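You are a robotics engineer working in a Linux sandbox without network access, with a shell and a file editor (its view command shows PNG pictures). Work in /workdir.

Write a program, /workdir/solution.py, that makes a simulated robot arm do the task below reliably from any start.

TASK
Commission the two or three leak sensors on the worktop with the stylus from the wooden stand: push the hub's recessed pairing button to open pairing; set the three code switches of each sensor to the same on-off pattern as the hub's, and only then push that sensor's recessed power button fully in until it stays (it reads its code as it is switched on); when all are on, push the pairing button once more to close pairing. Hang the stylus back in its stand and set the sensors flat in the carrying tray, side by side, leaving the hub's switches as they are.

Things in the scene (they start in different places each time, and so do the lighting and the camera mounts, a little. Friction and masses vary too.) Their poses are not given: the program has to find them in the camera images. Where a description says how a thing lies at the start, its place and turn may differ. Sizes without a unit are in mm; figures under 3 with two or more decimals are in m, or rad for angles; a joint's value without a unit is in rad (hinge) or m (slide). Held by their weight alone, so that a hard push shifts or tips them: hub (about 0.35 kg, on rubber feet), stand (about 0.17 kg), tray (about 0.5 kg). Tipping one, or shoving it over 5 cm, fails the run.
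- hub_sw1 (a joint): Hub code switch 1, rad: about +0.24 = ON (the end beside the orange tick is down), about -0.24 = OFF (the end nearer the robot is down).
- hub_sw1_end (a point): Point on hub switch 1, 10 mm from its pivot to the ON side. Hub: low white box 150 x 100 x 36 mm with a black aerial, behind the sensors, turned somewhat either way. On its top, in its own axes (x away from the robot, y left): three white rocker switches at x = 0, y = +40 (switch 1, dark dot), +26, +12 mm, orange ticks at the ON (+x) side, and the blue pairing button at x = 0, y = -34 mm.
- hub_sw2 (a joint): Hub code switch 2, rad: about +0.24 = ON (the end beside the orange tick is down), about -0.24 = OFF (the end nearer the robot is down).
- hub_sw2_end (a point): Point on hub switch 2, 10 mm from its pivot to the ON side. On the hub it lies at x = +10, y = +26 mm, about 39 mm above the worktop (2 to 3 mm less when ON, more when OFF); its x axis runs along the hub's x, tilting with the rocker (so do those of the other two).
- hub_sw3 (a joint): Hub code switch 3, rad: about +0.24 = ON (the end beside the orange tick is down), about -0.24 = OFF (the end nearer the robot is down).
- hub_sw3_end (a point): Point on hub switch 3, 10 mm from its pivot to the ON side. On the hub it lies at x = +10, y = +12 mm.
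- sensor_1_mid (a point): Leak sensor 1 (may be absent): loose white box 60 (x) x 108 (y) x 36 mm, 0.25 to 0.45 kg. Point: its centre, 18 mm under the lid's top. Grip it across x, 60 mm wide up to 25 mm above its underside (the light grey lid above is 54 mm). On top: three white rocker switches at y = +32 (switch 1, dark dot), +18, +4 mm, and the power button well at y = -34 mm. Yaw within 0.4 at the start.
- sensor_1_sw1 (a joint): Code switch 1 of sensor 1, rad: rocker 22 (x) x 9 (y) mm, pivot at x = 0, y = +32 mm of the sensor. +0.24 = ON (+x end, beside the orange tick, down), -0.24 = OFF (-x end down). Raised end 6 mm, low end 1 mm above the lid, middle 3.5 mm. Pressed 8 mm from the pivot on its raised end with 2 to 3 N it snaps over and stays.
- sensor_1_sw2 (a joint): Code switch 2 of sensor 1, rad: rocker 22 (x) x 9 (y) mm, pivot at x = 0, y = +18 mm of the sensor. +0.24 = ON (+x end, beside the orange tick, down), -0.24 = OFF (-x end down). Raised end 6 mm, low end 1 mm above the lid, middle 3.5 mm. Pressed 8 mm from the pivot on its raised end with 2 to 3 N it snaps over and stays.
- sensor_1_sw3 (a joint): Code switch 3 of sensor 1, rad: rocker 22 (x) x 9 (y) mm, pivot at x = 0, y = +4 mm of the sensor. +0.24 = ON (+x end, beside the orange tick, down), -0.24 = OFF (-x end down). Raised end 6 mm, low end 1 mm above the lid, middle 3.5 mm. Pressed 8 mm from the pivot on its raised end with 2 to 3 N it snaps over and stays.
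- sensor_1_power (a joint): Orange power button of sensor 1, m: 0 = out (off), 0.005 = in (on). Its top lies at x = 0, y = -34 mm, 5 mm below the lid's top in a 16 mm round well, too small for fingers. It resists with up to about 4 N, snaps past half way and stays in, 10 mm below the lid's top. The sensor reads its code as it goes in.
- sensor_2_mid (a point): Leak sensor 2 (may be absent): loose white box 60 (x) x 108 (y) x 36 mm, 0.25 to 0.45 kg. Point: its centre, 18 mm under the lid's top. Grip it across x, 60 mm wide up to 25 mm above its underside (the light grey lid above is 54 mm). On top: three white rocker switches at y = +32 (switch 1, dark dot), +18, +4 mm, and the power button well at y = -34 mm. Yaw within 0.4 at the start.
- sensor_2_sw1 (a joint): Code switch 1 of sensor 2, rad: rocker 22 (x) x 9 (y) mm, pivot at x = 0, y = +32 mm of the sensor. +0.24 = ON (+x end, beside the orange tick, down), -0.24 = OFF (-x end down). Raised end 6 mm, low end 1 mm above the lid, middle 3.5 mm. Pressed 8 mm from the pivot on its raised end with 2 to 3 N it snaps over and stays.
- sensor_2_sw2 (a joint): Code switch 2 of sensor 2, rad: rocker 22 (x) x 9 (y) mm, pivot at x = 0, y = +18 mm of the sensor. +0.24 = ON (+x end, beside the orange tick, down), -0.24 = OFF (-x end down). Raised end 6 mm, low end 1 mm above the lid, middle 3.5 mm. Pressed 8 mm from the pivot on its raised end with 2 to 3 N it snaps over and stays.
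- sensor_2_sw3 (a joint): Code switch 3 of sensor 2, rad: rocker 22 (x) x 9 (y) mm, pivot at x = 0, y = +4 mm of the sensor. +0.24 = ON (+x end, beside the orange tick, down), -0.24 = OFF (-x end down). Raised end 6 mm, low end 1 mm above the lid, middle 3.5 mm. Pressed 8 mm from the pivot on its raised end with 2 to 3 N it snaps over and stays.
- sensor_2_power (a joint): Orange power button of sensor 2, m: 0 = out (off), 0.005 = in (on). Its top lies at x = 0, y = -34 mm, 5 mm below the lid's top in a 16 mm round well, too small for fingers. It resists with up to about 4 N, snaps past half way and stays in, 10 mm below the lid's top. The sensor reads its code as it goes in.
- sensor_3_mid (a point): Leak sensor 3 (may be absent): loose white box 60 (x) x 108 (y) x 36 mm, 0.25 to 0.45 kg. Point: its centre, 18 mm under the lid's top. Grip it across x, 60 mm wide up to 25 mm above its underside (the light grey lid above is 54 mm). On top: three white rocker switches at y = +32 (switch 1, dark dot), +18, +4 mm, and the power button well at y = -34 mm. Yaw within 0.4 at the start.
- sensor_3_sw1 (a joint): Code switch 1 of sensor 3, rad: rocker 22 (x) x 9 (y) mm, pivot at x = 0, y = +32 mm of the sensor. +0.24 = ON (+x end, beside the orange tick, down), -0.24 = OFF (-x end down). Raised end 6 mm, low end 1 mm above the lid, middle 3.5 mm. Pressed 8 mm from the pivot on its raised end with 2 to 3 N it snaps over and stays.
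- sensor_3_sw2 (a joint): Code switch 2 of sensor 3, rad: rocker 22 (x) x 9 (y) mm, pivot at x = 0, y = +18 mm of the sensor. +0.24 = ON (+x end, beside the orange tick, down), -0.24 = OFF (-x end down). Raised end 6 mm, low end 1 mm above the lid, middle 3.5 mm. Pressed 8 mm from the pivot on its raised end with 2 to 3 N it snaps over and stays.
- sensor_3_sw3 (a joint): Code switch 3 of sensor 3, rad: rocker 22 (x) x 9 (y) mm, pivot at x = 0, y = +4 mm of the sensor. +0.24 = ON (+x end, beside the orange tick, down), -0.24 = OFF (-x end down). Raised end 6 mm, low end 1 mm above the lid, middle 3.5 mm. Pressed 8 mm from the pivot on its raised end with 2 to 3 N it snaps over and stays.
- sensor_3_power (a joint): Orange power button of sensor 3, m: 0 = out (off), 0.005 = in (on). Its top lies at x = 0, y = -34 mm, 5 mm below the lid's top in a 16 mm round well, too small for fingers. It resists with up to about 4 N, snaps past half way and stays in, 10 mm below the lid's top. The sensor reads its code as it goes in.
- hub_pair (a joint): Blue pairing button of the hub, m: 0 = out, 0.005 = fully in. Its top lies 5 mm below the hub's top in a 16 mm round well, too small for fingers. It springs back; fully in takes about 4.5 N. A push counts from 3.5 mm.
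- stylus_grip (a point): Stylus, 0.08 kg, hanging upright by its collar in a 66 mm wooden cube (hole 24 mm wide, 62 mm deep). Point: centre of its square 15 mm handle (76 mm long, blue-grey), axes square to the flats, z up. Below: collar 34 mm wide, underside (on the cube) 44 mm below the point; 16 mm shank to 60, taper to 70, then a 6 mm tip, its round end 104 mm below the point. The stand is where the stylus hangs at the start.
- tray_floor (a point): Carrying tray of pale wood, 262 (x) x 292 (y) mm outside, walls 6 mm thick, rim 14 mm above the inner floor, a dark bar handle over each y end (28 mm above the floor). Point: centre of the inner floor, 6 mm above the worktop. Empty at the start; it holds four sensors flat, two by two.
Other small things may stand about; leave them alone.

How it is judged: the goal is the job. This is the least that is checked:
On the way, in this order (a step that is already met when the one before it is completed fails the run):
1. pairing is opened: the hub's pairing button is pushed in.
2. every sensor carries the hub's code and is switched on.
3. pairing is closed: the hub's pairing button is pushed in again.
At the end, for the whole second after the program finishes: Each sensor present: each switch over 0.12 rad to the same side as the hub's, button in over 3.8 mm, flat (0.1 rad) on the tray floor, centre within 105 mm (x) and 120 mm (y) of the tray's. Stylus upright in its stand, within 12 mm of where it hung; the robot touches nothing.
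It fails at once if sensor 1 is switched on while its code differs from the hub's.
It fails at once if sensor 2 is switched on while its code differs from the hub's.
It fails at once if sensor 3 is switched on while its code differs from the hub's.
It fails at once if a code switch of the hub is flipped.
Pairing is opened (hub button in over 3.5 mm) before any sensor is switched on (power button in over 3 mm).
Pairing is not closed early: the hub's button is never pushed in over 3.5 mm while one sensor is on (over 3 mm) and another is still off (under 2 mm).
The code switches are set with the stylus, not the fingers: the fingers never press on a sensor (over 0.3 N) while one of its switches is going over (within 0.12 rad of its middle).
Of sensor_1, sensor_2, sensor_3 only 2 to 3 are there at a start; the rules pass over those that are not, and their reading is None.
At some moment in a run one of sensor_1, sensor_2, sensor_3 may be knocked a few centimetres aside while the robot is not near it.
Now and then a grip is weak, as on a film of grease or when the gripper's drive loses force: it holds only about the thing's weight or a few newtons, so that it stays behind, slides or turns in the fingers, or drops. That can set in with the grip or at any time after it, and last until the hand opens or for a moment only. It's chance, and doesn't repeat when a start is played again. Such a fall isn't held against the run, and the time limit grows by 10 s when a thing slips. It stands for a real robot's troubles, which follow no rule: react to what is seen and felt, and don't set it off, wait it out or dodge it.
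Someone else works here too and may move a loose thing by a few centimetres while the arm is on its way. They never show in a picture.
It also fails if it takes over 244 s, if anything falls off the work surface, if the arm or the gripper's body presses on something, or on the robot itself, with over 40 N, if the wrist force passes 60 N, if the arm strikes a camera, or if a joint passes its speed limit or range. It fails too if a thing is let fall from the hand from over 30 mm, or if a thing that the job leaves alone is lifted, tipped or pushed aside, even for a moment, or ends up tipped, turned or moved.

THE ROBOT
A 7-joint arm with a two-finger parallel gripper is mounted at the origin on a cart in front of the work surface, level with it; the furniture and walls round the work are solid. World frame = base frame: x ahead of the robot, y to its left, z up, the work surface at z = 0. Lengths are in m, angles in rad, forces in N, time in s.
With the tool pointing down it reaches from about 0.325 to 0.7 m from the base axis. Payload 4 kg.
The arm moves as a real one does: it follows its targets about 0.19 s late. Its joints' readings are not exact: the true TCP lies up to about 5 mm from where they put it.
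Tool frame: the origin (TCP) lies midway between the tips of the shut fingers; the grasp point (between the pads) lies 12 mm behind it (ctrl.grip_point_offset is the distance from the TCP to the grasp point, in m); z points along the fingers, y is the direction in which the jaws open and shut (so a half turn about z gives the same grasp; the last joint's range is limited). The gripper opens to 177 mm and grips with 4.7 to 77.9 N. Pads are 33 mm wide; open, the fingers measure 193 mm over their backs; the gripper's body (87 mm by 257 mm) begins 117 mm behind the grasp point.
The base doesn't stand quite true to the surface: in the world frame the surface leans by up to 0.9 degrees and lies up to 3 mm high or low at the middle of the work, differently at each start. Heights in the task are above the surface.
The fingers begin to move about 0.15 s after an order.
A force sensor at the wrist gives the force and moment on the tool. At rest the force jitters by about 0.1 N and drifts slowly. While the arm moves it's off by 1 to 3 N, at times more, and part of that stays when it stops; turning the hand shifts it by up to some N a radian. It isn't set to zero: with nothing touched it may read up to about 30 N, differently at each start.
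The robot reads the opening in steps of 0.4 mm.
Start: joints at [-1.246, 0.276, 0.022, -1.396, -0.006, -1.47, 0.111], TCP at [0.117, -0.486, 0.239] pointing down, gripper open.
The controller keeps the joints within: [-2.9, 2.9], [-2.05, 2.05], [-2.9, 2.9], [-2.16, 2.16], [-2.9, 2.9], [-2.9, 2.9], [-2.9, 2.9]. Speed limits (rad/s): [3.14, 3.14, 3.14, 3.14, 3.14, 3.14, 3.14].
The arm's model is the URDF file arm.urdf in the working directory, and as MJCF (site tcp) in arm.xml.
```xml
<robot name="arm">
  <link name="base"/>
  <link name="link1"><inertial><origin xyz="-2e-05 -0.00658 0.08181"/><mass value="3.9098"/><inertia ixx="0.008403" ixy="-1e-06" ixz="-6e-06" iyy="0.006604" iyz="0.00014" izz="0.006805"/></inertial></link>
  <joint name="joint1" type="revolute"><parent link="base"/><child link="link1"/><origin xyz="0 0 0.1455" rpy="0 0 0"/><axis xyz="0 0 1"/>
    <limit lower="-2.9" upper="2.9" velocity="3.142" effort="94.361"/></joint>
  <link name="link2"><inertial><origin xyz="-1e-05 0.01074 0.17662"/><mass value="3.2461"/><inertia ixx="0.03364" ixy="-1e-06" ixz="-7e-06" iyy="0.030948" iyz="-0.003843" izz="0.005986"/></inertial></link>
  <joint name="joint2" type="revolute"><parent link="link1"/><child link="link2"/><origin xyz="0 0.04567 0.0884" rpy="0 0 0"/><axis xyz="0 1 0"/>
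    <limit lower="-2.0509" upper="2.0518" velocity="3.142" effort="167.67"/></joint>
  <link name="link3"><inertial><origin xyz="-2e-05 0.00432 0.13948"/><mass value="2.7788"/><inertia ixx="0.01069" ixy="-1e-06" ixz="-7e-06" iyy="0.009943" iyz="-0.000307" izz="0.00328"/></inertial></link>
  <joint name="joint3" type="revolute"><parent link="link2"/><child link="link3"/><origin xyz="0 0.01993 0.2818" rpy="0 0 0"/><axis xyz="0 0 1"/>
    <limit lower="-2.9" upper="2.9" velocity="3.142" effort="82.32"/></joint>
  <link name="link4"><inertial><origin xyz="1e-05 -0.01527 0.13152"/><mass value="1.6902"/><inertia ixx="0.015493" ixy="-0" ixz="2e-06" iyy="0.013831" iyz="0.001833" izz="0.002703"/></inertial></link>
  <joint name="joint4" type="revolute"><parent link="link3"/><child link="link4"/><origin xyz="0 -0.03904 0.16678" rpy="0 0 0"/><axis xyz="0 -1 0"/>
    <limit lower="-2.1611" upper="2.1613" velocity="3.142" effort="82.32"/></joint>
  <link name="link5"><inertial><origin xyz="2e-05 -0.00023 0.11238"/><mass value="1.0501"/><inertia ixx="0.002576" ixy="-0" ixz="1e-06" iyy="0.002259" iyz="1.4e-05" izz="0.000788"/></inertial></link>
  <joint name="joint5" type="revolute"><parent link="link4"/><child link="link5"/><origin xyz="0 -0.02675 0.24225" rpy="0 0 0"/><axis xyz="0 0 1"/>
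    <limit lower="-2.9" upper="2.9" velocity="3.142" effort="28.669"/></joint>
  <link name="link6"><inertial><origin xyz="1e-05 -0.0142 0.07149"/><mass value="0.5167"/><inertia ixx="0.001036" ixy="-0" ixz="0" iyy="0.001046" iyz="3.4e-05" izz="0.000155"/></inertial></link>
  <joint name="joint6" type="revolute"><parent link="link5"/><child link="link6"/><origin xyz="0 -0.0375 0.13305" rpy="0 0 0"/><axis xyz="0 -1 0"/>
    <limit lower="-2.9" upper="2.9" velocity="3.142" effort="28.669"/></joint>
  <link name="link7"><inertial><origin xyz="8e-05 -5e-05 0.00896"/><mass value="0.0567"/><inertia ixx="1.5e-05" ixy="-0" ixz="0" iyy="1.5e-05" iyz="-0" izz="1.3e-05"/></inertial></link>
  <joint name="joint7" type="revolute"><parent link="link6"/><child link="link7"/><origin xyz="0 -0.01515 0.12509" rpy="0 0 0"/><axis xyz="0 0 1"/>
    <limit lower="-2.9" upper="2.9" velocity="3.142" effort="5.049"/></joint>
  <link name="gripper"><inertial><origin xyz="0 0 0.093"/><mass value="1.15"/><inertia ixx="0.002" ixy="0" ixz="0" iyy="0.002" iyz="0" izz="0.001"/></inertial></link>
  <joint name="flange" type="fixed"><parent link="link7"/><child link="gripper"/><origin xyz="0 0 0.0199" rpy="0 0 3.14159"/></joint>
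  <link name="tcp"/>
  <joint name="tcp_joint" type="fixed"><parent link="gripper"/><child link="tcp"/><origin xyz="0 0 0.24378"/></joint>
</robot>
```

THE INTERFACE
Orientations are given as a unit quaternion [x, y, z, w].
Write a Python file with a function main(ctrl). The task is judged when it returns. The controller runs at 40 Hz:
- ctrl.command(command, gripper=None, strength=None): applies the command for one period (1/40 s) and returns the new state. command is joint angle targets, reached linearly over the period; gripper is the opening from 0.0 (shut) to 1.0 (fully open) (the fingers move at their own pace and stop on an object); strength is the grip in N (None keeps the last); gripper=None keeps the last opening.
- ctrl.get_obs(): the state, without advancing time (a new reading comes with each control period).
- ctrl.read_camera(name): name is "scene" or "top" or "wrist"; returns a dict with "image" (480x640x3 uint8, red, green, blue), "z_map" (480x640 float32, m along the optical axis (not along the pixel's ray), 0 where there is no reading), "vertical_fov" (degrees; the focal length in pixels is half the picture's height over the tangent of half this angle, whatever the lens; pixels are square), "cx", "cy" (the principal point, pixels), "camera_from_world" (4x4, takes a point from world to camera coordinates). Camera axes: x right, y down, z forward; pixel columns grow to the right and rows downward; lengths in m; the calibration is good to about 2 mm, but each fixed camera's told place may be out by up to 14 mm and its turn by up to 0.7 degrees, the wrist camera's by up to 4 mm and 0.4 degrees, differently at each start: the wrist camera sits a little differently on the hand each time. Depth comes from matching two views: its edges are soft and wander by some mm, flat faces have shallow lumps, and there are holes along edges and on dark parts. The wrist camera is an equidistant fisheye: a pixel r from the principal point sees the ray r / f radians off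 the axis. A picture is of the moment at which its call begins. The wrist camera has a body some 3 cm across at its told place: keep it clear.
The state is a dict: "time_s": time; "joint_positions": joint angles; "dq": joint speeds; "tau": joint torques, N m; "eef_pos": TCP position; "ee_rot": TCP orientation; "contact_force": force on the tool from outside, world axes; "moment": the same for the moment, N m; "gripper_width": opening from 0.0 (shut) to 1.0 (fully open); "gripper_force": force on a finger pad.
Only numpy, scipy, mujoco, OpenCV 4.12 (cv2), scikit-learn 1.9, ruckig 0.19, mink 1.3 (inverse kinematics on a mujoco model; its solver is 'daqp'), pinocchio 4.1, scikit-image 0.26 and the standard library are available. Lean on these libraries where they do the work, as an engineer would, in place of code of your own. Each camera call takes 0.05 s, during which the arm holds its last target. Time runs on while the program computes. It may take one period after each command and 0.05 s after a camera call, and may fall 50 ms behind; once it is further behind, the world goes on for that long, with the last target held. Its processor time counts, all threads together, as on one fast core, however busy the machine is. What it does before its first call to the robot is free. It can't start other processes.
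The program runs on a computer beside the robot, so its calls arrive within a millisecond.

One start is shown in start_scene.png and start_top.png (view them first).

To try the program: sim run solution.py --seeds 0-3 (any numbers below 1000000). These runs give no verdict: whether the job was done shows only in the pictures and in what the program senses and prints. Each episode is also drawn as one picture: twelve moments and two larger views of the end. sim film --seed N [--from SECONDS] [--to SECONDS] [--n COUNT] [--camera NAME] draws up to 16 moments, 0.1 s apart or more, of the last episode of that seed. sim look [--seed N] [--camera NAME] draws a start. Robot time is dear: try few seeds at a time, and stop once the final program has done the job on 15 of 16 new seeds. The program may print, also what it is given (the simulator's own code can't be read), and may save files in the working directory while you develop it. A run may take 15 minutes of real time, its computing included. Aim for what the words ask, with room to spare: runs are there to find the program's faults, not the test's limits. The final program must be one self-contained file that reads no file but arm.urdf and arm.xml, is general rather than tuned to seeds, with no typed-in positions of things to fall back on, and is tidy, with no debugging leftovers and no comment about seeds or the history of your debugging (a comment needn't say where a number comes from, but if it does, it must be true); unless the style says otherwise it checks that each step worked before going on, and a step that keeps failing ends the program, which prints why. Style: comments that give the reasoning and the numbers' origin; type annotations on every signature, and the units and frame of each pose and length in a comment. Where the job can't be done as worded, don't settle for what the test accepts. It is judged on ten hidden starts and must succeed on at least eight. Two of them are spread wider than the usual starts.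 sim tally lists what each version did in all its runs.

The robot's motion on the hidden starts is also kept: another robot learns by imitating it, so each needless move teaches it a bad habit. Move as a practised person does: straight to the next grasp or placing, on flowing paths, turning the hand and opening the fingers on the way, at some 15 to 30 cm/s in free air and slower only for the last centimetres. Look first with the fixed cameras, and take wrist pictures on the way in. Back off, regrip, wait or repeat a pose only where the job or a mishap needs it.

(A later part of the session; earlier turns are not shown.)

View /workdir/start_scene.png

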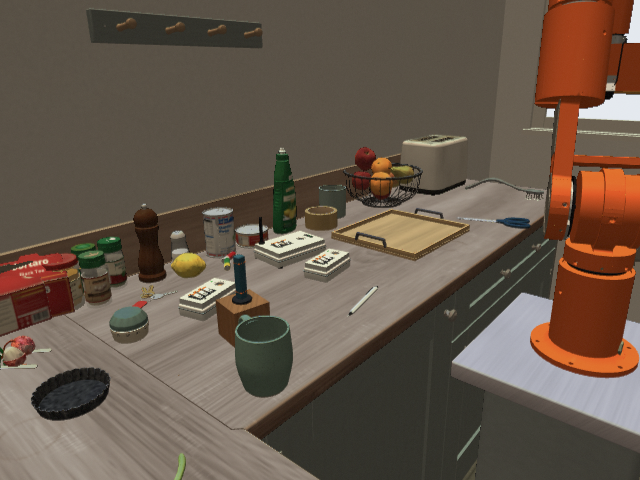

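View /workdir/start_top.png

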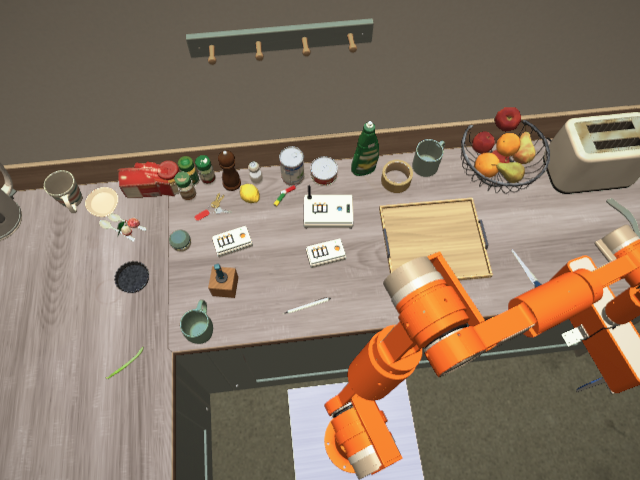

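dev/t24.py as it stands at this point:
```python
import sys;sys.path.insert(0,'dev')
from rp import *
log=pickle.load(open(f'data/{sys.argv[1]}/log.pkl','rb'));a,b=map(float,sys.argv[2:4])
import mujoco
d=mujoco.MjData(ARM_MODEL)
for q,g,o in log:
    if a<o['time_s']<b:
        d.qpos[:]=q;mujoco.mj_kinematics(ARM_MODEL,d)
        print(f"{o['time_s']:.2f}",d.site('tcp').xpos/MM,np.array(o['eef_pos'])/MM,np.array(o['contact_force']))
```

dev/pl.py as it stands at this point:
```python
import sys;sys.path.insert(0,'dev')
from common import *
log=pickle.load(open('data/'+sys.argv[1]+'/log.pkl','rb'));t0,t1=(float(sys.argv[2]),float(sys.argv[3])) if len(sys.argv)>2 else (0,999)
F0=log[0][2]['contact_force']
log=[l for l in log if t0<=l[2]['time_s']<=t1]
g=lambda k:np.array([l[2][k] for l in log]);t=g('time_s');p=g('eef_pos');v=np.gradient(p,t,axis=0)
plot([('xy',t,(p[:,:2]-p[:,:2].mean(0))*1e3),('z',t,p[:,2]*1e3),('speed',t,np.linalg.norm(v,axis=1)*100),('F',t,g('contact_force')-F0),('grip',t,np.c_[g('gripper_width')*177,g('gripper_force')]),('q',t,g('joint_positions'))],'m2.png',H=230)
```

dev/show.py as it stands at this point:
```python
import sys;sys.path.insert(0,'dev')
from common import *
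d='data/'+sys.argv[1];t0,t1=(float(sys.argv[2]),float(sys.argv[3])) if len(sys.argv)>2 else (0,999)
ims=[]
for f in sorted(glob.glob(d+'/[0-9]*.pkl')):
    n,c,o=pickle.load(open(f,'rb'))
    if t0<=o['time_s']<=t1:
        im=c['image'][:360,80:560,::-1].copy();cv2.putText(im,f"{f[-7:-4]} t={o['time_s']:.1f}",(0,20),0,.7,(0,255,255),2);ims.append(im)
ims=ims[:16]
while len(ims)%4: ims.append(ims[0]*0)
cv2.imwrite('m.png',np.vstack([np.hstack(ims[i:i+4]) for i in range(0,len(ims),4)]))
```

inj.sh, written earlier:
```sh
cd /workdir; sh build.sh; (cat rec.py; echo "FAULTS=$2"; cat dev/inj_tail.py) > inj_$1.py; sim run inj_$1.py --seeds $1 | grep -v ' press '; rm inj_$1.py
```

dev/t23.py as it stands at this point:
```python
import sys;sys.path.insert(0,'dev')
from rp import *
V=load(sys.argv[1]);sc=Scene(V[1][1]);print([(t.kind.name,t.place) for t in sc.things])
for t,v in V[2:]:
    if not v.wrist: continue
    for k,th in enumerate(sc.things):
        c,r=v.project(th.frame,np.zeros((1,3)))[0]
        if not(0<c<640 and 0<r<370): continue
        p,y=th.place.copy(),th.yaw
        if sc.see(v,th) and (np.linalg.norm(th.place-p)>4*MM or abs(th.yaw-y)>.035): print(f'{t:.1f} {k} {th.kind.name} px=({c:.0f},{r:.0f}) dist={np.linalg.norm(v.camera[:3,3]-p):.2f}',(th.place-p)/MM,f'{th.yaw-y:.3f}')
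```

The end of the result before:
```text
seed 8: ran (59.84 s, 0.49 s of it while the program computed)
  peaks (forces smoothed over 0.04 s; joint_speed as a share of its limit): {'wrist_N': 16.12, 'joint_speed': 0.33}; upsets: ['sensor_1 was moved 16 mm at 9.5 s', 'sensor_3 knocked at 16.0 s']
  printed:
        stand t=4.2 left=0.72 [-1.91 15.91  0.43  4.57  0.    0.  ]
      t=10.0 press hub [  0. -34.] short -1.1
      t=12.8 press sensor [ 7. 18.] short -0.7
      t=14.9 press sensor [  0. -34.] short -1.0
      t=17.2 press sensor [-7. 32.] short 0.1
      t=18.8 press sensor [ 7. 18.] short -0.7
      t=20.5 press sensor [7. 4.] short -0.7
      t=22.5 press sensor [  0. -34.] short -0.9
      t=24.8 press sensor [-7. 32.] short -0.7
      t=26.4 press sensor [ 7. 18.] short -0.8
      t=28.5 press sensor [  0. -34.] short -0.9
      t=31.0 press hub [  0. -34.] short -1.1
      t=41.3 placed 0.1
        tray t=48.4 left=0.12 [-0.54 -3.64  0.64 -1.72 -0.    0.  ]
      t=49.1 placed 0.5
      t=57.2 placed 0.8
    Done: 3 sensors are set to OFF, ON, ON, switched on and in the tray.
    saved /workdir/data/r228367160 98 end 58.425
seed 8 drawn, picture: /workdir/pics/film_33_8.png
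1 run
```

```bash
cd /workdir && sed -i 's/np.linalg.norm(th.place-p)>4\*MM or abs(th.yaw-y)>.035/np.linalg.norm(th.place-p)>1.5*MM and t>9 and th.kind is SENSOR/' dev/t23.py; python dev/t23.py r228367160; python dev/t24.py r228367160 18.6 19.5; python dev/pl.py r228367160
```

View /workdir/m2.png

```text
[('hub', array([0.64, 0.  , 0.04])), ('stand', array([0.51, 0.39, 0.07])), ('tray', array([ 0.5 , -0.34,  0.02])), ('sensor', array([0.49, 0.01, 0.04])), ('sensor', array([0.64, 0.17, 0.04])), ('sensor', array([0.46, 0.25, 0.04]))]
9.8 3 sensor px=(466,281) dist=0.35 [ 8.19 13.77  0.13] 0.003
11.1 4 sensor px=(230,275) dist=0.38 [-1.21  1.28  0.51] -0.003
11.4 5 sensor px=(356,282) dist=0.37 [-0.48  1.67  0.32] 0.006
16.1 3 sensor px=(486,17) dist=0.32 [ 0.82 -1.27 -0.81] -0.007
16.1 5 sensor px=(445,264) dist=0.38 [ 0.33 12.07 -0.22] 0.002
17.1 5 sensor px=(468,293) dist=0.38 [ 1.23 39.1   0.11] 0.000
26.8 3 sensor px=(309,188) dist=0.30 [-1.47  0.38 -0.05] 0.016
32.6 4 sensor px=(244,168) dist=0.36 [ 0.03  1.65 -0.87] 0.008
32.6 5 sensor px=(387,298) dist=0.44 [0.42 2.24 0.11] -0.014
52.2 5 sensor px=(310,302) dist=0.27 [-0.31  2.22 -0.35] -0.002
18.62 [648.13 208.03 113.23] [649.15 207.15 117.23] [ 0.27 -0.46 12.37]
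18.65 [648.13 208.03 117.38] [649.15 207.21 117.16] [ 0.09 -0.77 13.12]
18.73 [648.13 208.03 118.2 ] [649.16 207.25 117.06] [ 0.11 -0.68 14.3 ]
18.75 [648.13 208.03 118.75] [649.16 207.25 117.07] [-0.04 -0.63 14.01]
18.77 [648.13 208.03 119.3 ] [649.16 207.25 117.06] [ 0.07 -0.75 14.21]
18.80 [648.13 208.03 119.85] [649.16 207.25 117.06] [ 0.15 -0.59 14.14]
18.82 [648.13 208.03 120.39] [649.17 207.26 117.06] [ 0.22 -0.48 14.02]
18.85 [648.13 208.03 120.87] [649.17 207.26 117.07] [ 0.34 -0.57 13.64]
18.88 [648.13 208.03 121.28] [649.13 207.25 117.12] [ 0.62 -0.27 12.31]
18.90 [648.13 208.03 121.72] [649.11 207.25 117.21] [ 1.18 -0.25 10.64]
18.93 [648.13 208.03 122.4 ] [649.09 207.24 117.31] [1.53 0.02 8.97]
18.95 [648.13 208.03 123.49] [649.06 207.24 117.42] [ 1.87 -0.1   7.64]
18.98 [648.13 208.01 124.94] [648.76 207.28 117.57] [1.27 0.16 6.75]
19.00 [648.12 207.87 126.65] [648.24 207.31 117.77] [0.97 0.19 6.24]
19.02 [648.1 207.5 128.5] [647.66 207.36 118.05] [ 0.41 -0.14  5.38]
19.05 [648.05 206.79 130.39] [647.06 207.42 118.42] [-0.31  0.37  4.58]
19.07 [647.99 205.69 132.2 ] [646.52 207.48 118.89] [-0.72  0.27  4.28]
19.10 [647.91 204.26 133.83] [646.22 207.57 119.59] [-0.71  0.22  4.16]
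19.12 [647.81 202.62 135.17] [646.12 207.68 120.51] [-0.45  0.31  4.26]
19.15 [647.71 200.89 136.07] [646.12 207.79 121.55] [-0.03  0.43  4.02]
19.18 [647.51 197.54 136.23] [646.03 207.86 122.71] [-0.11  0.62  3.89]
19.25 [647.37 195.1  134.37] [645.5  207.85 127.26] [-0.15  0.7   4.35]
19.27 [647.33 194.45 133.01] [645.36 207.82 128.9 ] [-0.24  1.42  4.4 ]
19.30 [647.31 194.12 131.54] [645.41 207.57 130.44] [-0.39  2.37  5.44]
19.32 [647.3  193.99 128.7 ] [645.74 205.93 131.36] [0.36 1.06 4.85]
19.40 [647.29 193.98 126.7 ] [647.35 199.91 132.35] [1.3  0.89 5.49]
19.43 [647.19 193.94 126.06] [647.51 198.25 132.32] [-0.76  0.83  5.48]
19.45 [647.07 193.89 125.46] [647.72 196.6  131.93] [-0.49  0.34  5.54]
19.48 [647.   193.86 124.86] [648.11 195.   131.23] [0.11 0.06 5.28]
```

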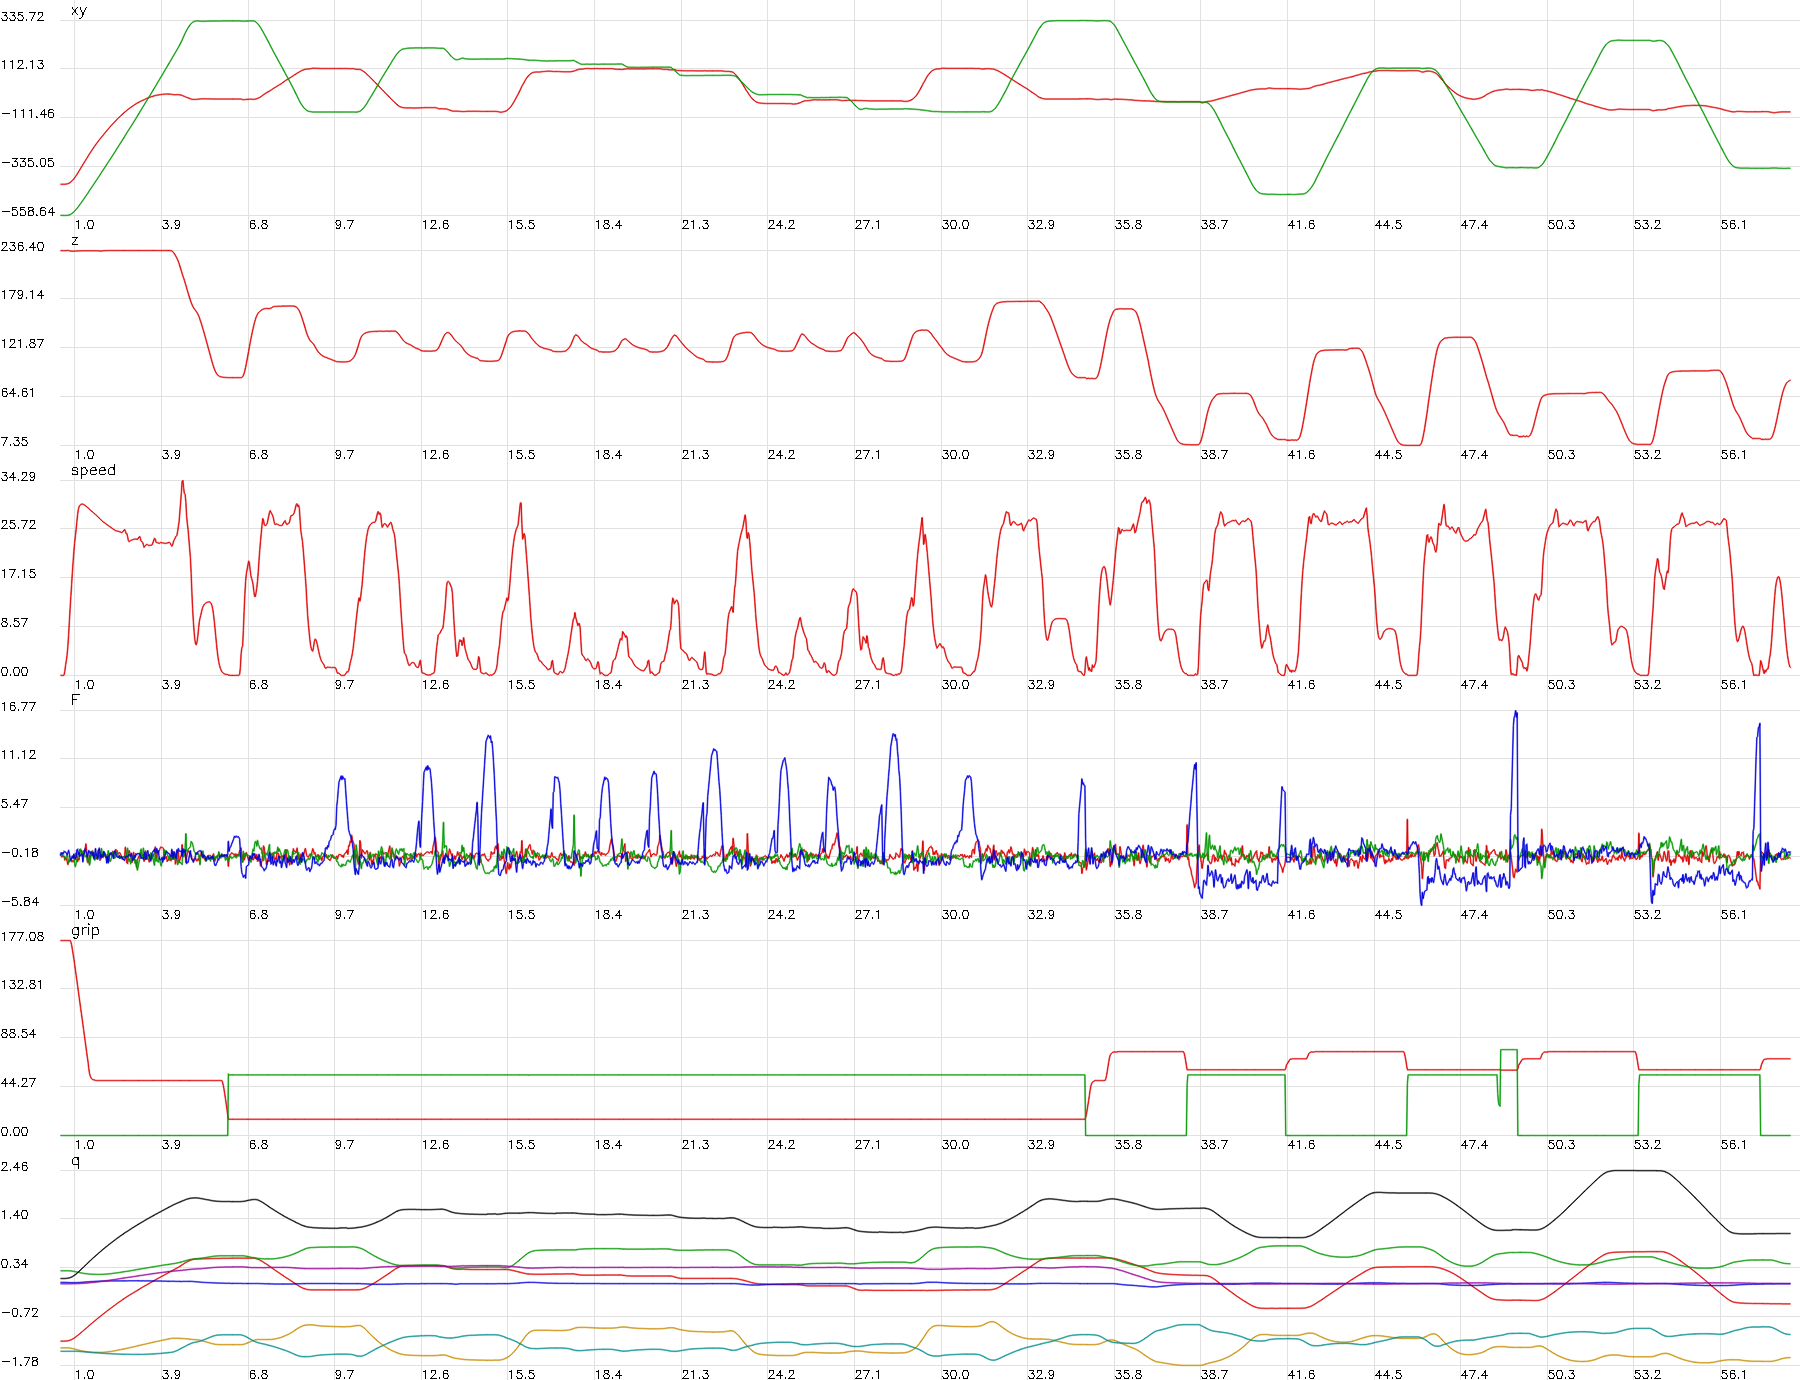

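```bash
cd /workdir && sh inj.sh 9 "[(2,0.35,8,.6),(3,1.35,8,.4),(5,1.9,8,.4)]"
```

```text
seed 9: ran (63.33 s, 0.71 s of it while the program computed)
  peaks (forces smoothed over 0.04 s; joint_speed as a share of its limit): {'wrist_N': 12.65, 'joint_speed': 0.34}; upsets: ['sensor_1 was moved 22 mm at 5.3 s', 'sensor_2 knocked at 35.2 s']
  printed:
        stand t=4.2 left=0.73 [-15.66  -1.06  -1.59   2.77   0.     0.  ]
    >>> inject at 33.28 [0.48 0.14 0.01]
    34.2 s, putting a sensor in the tray: it has slipped out of the fingers
    >>> inject at 40.59 [0.49 0.02 0.07]
    41.3 s, putting a sensor in the tray: it has slipped out of the fingers
      t=47.2 placed -0.8
    >>> inject at 53.17 [ 0.49 -0.06  0.08]
        tray t=53.2 left=0.79 [ 0.03  5.47  0.54  1.62 -0.    0.  ]
    53.9 s, putting a sensor in the tray: it has slipped out of the fingers
        tray t=59.6 left=0.40 [ 0.22 -3.98  1.   -0.5   0.   -0.  ]
        tray t=59.9 left=0.12 [-1.37  4.09  0.34  0.63  0.    0.  ]
      t=60.7 placed 0.5
    Done: 2 sensors are set to OFF, ON, OFF, switched on and in the tray.
    saved /workdir/data/r228619588 92 end 61.925
seed 9 drawn, picture: /workdir/pics/film_34_9.png
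1 run
```

View /workdir/pics/film_34_9.png

```bash
cd /workdir && sh inj.sh 10 "[(1,0.2,8,.8),(3,1.9,8,.4),(5,2.0,8,.4),(7,1.75,8,.4)]"
```

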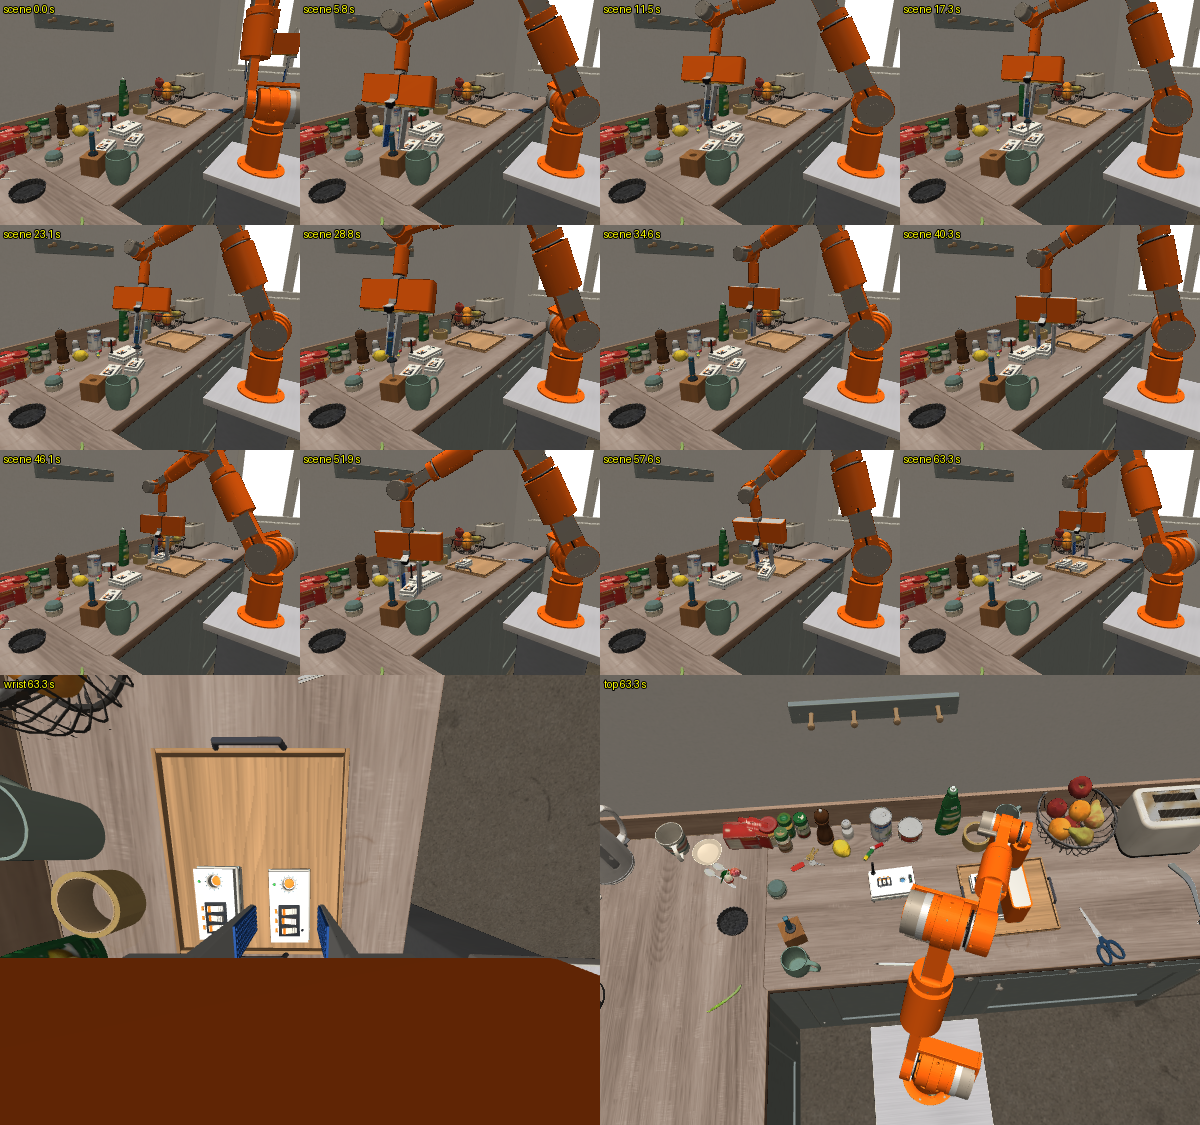

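```text
seed 10: ran (69.29 s, 0.44 s of it while the program computed)
  peaks (forces smoothed over 0.04 s; joint_speed as a share of its limit): {'wrist_N': 55.08, 'joint_speed': 0.34}; upsets: ['sensor_2 knocked at 14.6 s']
  printed:
        stand t=4.6 left=0.37 [ 3.92 -0.7   4.88  5.23  0.   -0.  ]
    >>> inject at 6.33 [0.48 0.38 0.09]
    6.7 s, opening pairing: the stylus is slipping in the fingers
    7.4 s, opening pairing: it has slipped out of the fingers
        tray t=45.2 left=1.56 [-2.04  3.95 -1.    0.29 -0.    0.  ]
        tray t=45.9 left=0.81 [-0.31 -4.25 -0.05 -1.97  0.    0.  ]
        tray t=46.3 left=0.41 [ 0.87  5.2  -0.49  1.3   0.    0.  ]
    >>> inject at 46.43 [ 0.52 -0.31  0.07]
      t=46.9 placed 0.2
    47.3 s, putting a sensor in the tray: the sensor is not seen lying flat in the tray
        tray t=54.7 left=0.12 [-3.12 -5.8   0.25 -0.53  0.    0.  ]
      t=55.5 placed 0.8
    >>> inject at 61.68 [ 0.51 -0.08  0.08]
    62.4 s, putting a sensor in the tray: it has slipped out of the fingers
    Stopped: the sensor cannot be found.
    saved /workdir/data/r228819631 105 end 67.9083
seed 10 drawn, picture: /workdir/pics/film_35_10.png
1 run
```

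```bash
cd /workdir && python dev/pl.py r228819631 44 68; python dev/show.py r228819631 46.2 50.5; cp m.png m3.png; python dev/show.py r228819631 61 68
```

View /workdir/m2.png

View /workdir/m3.png

View /workdir/m.png

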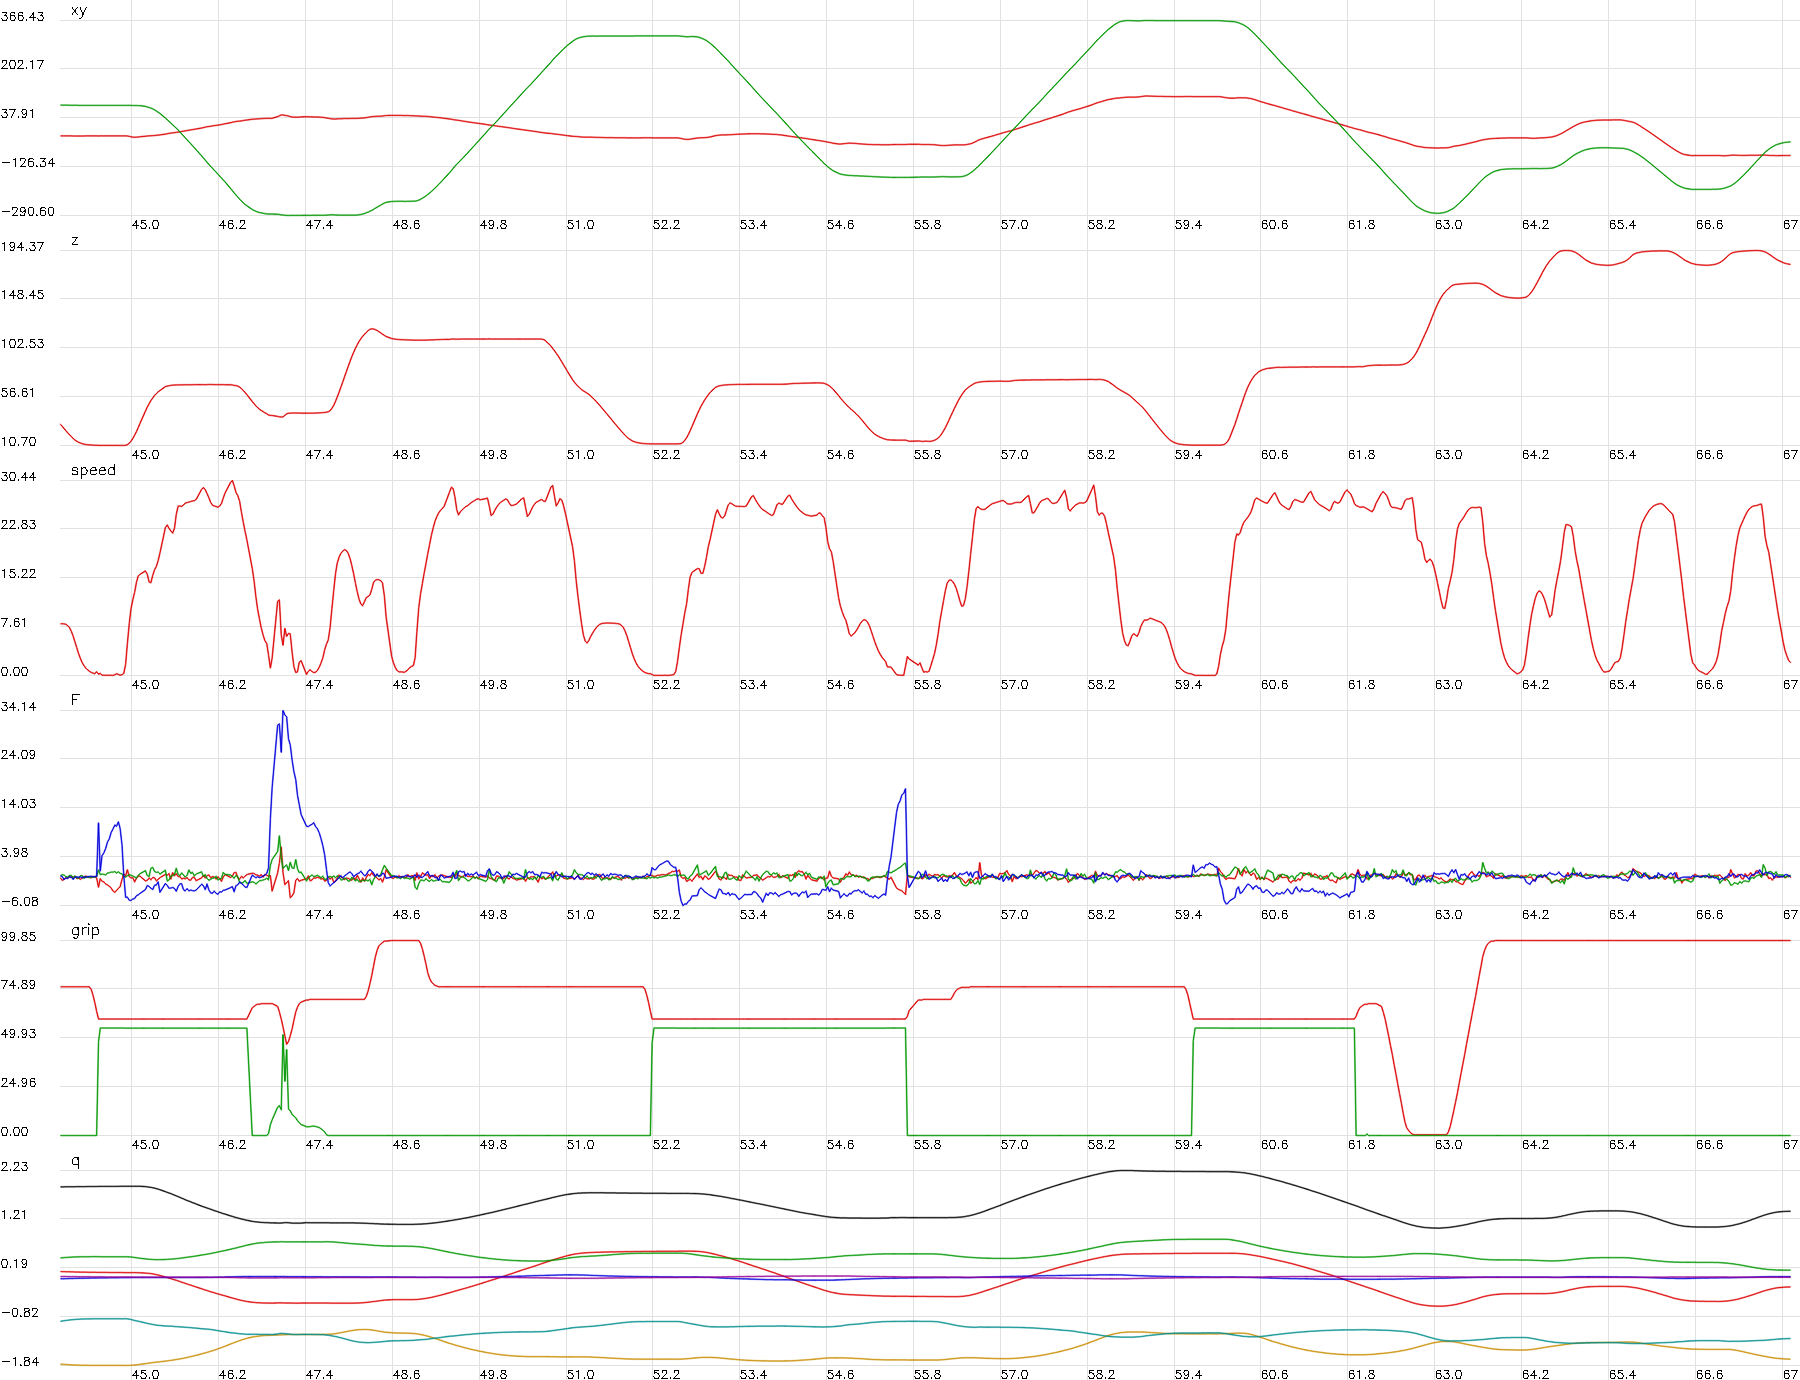

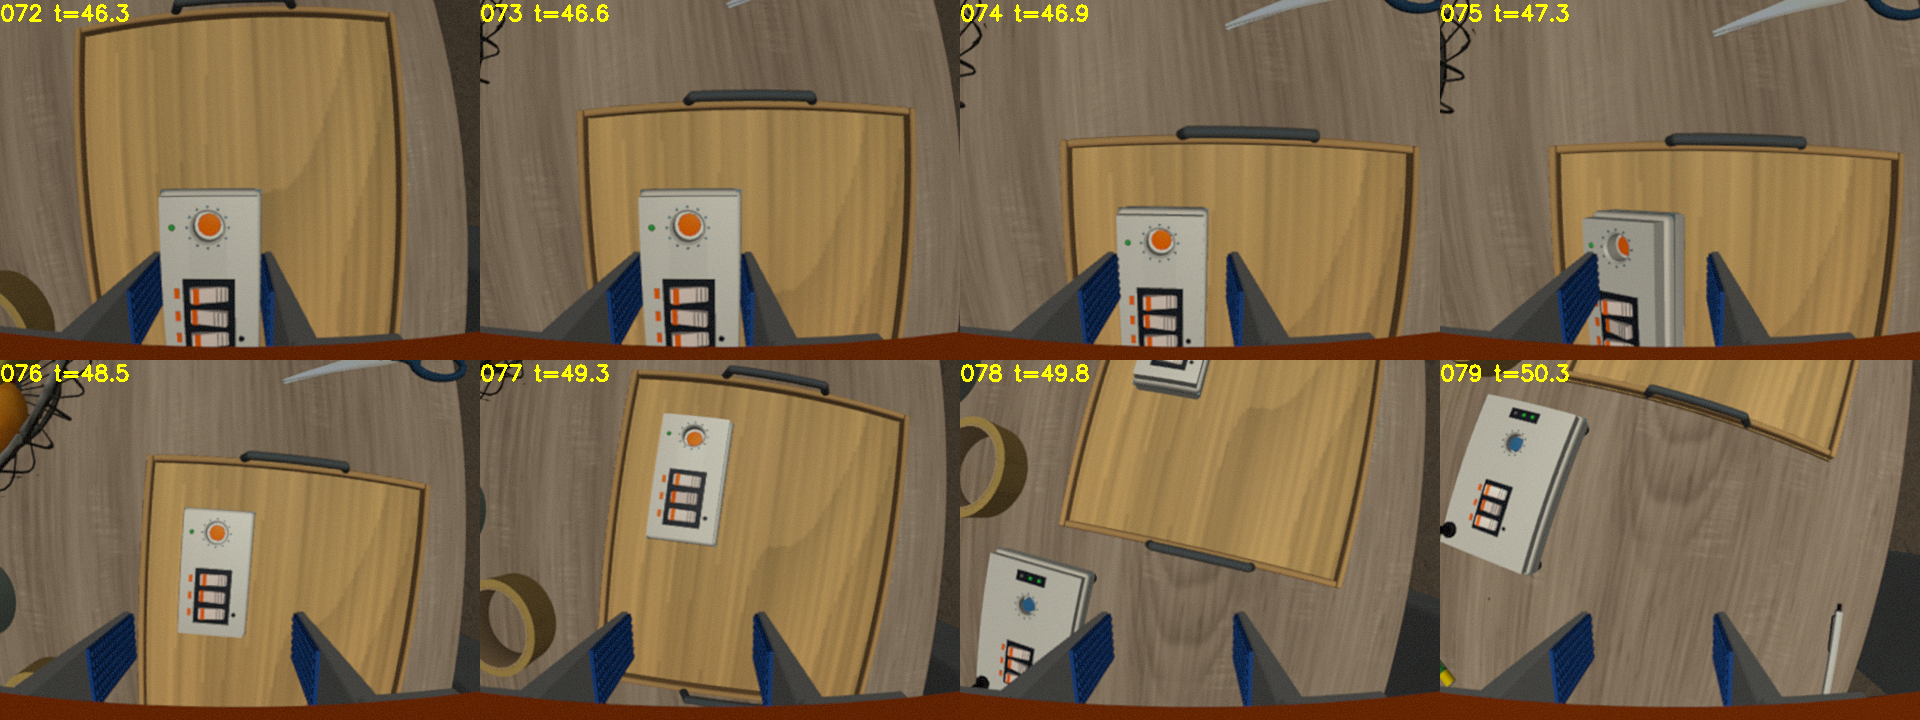

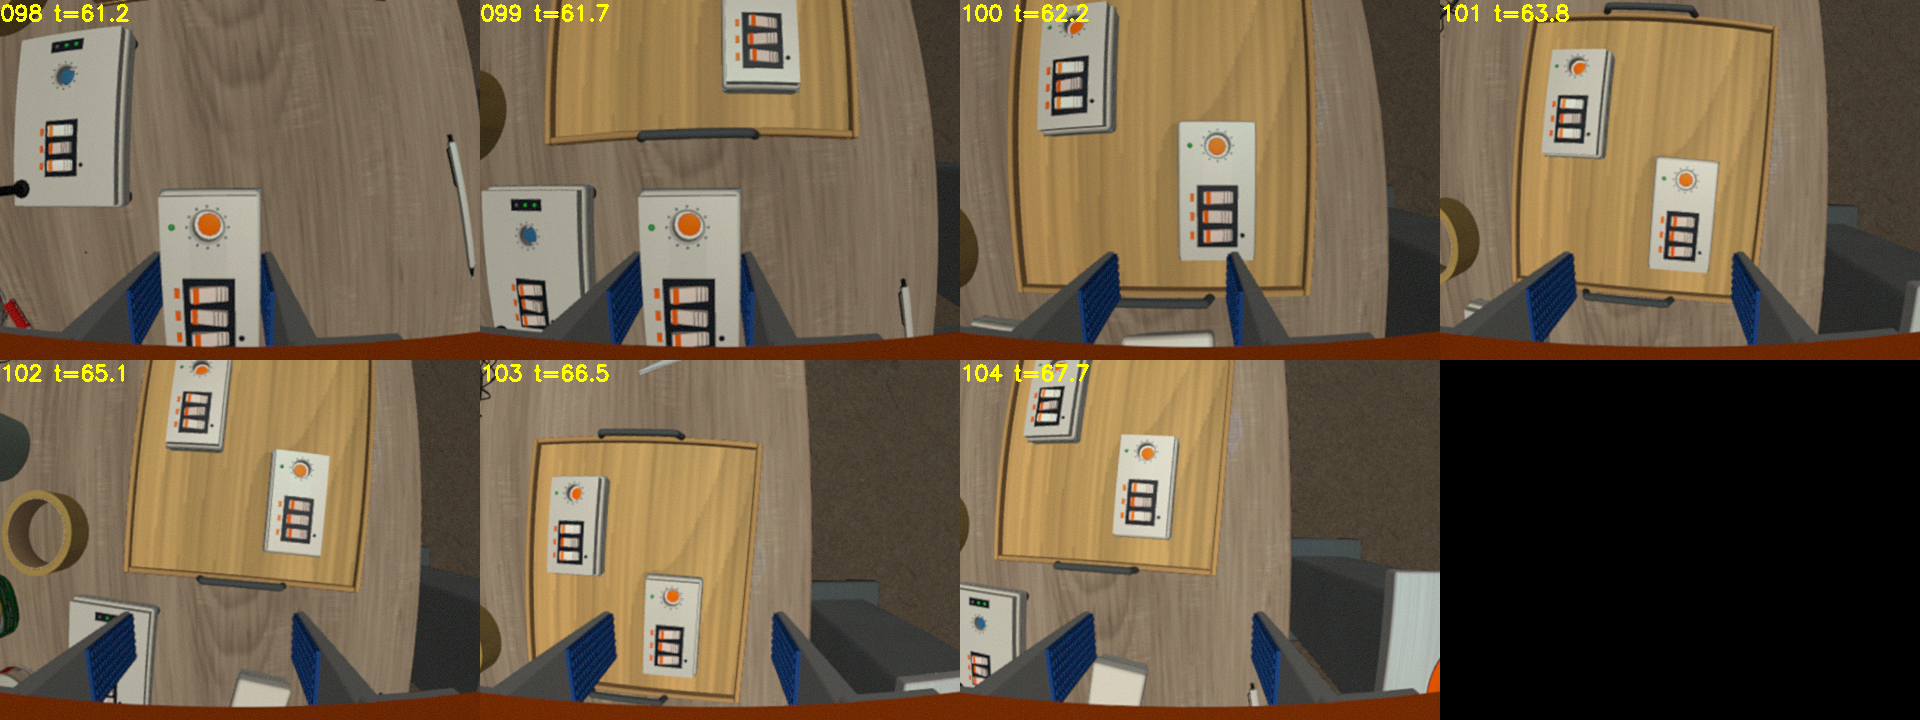

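View /workdir/pics/film_35_10.png

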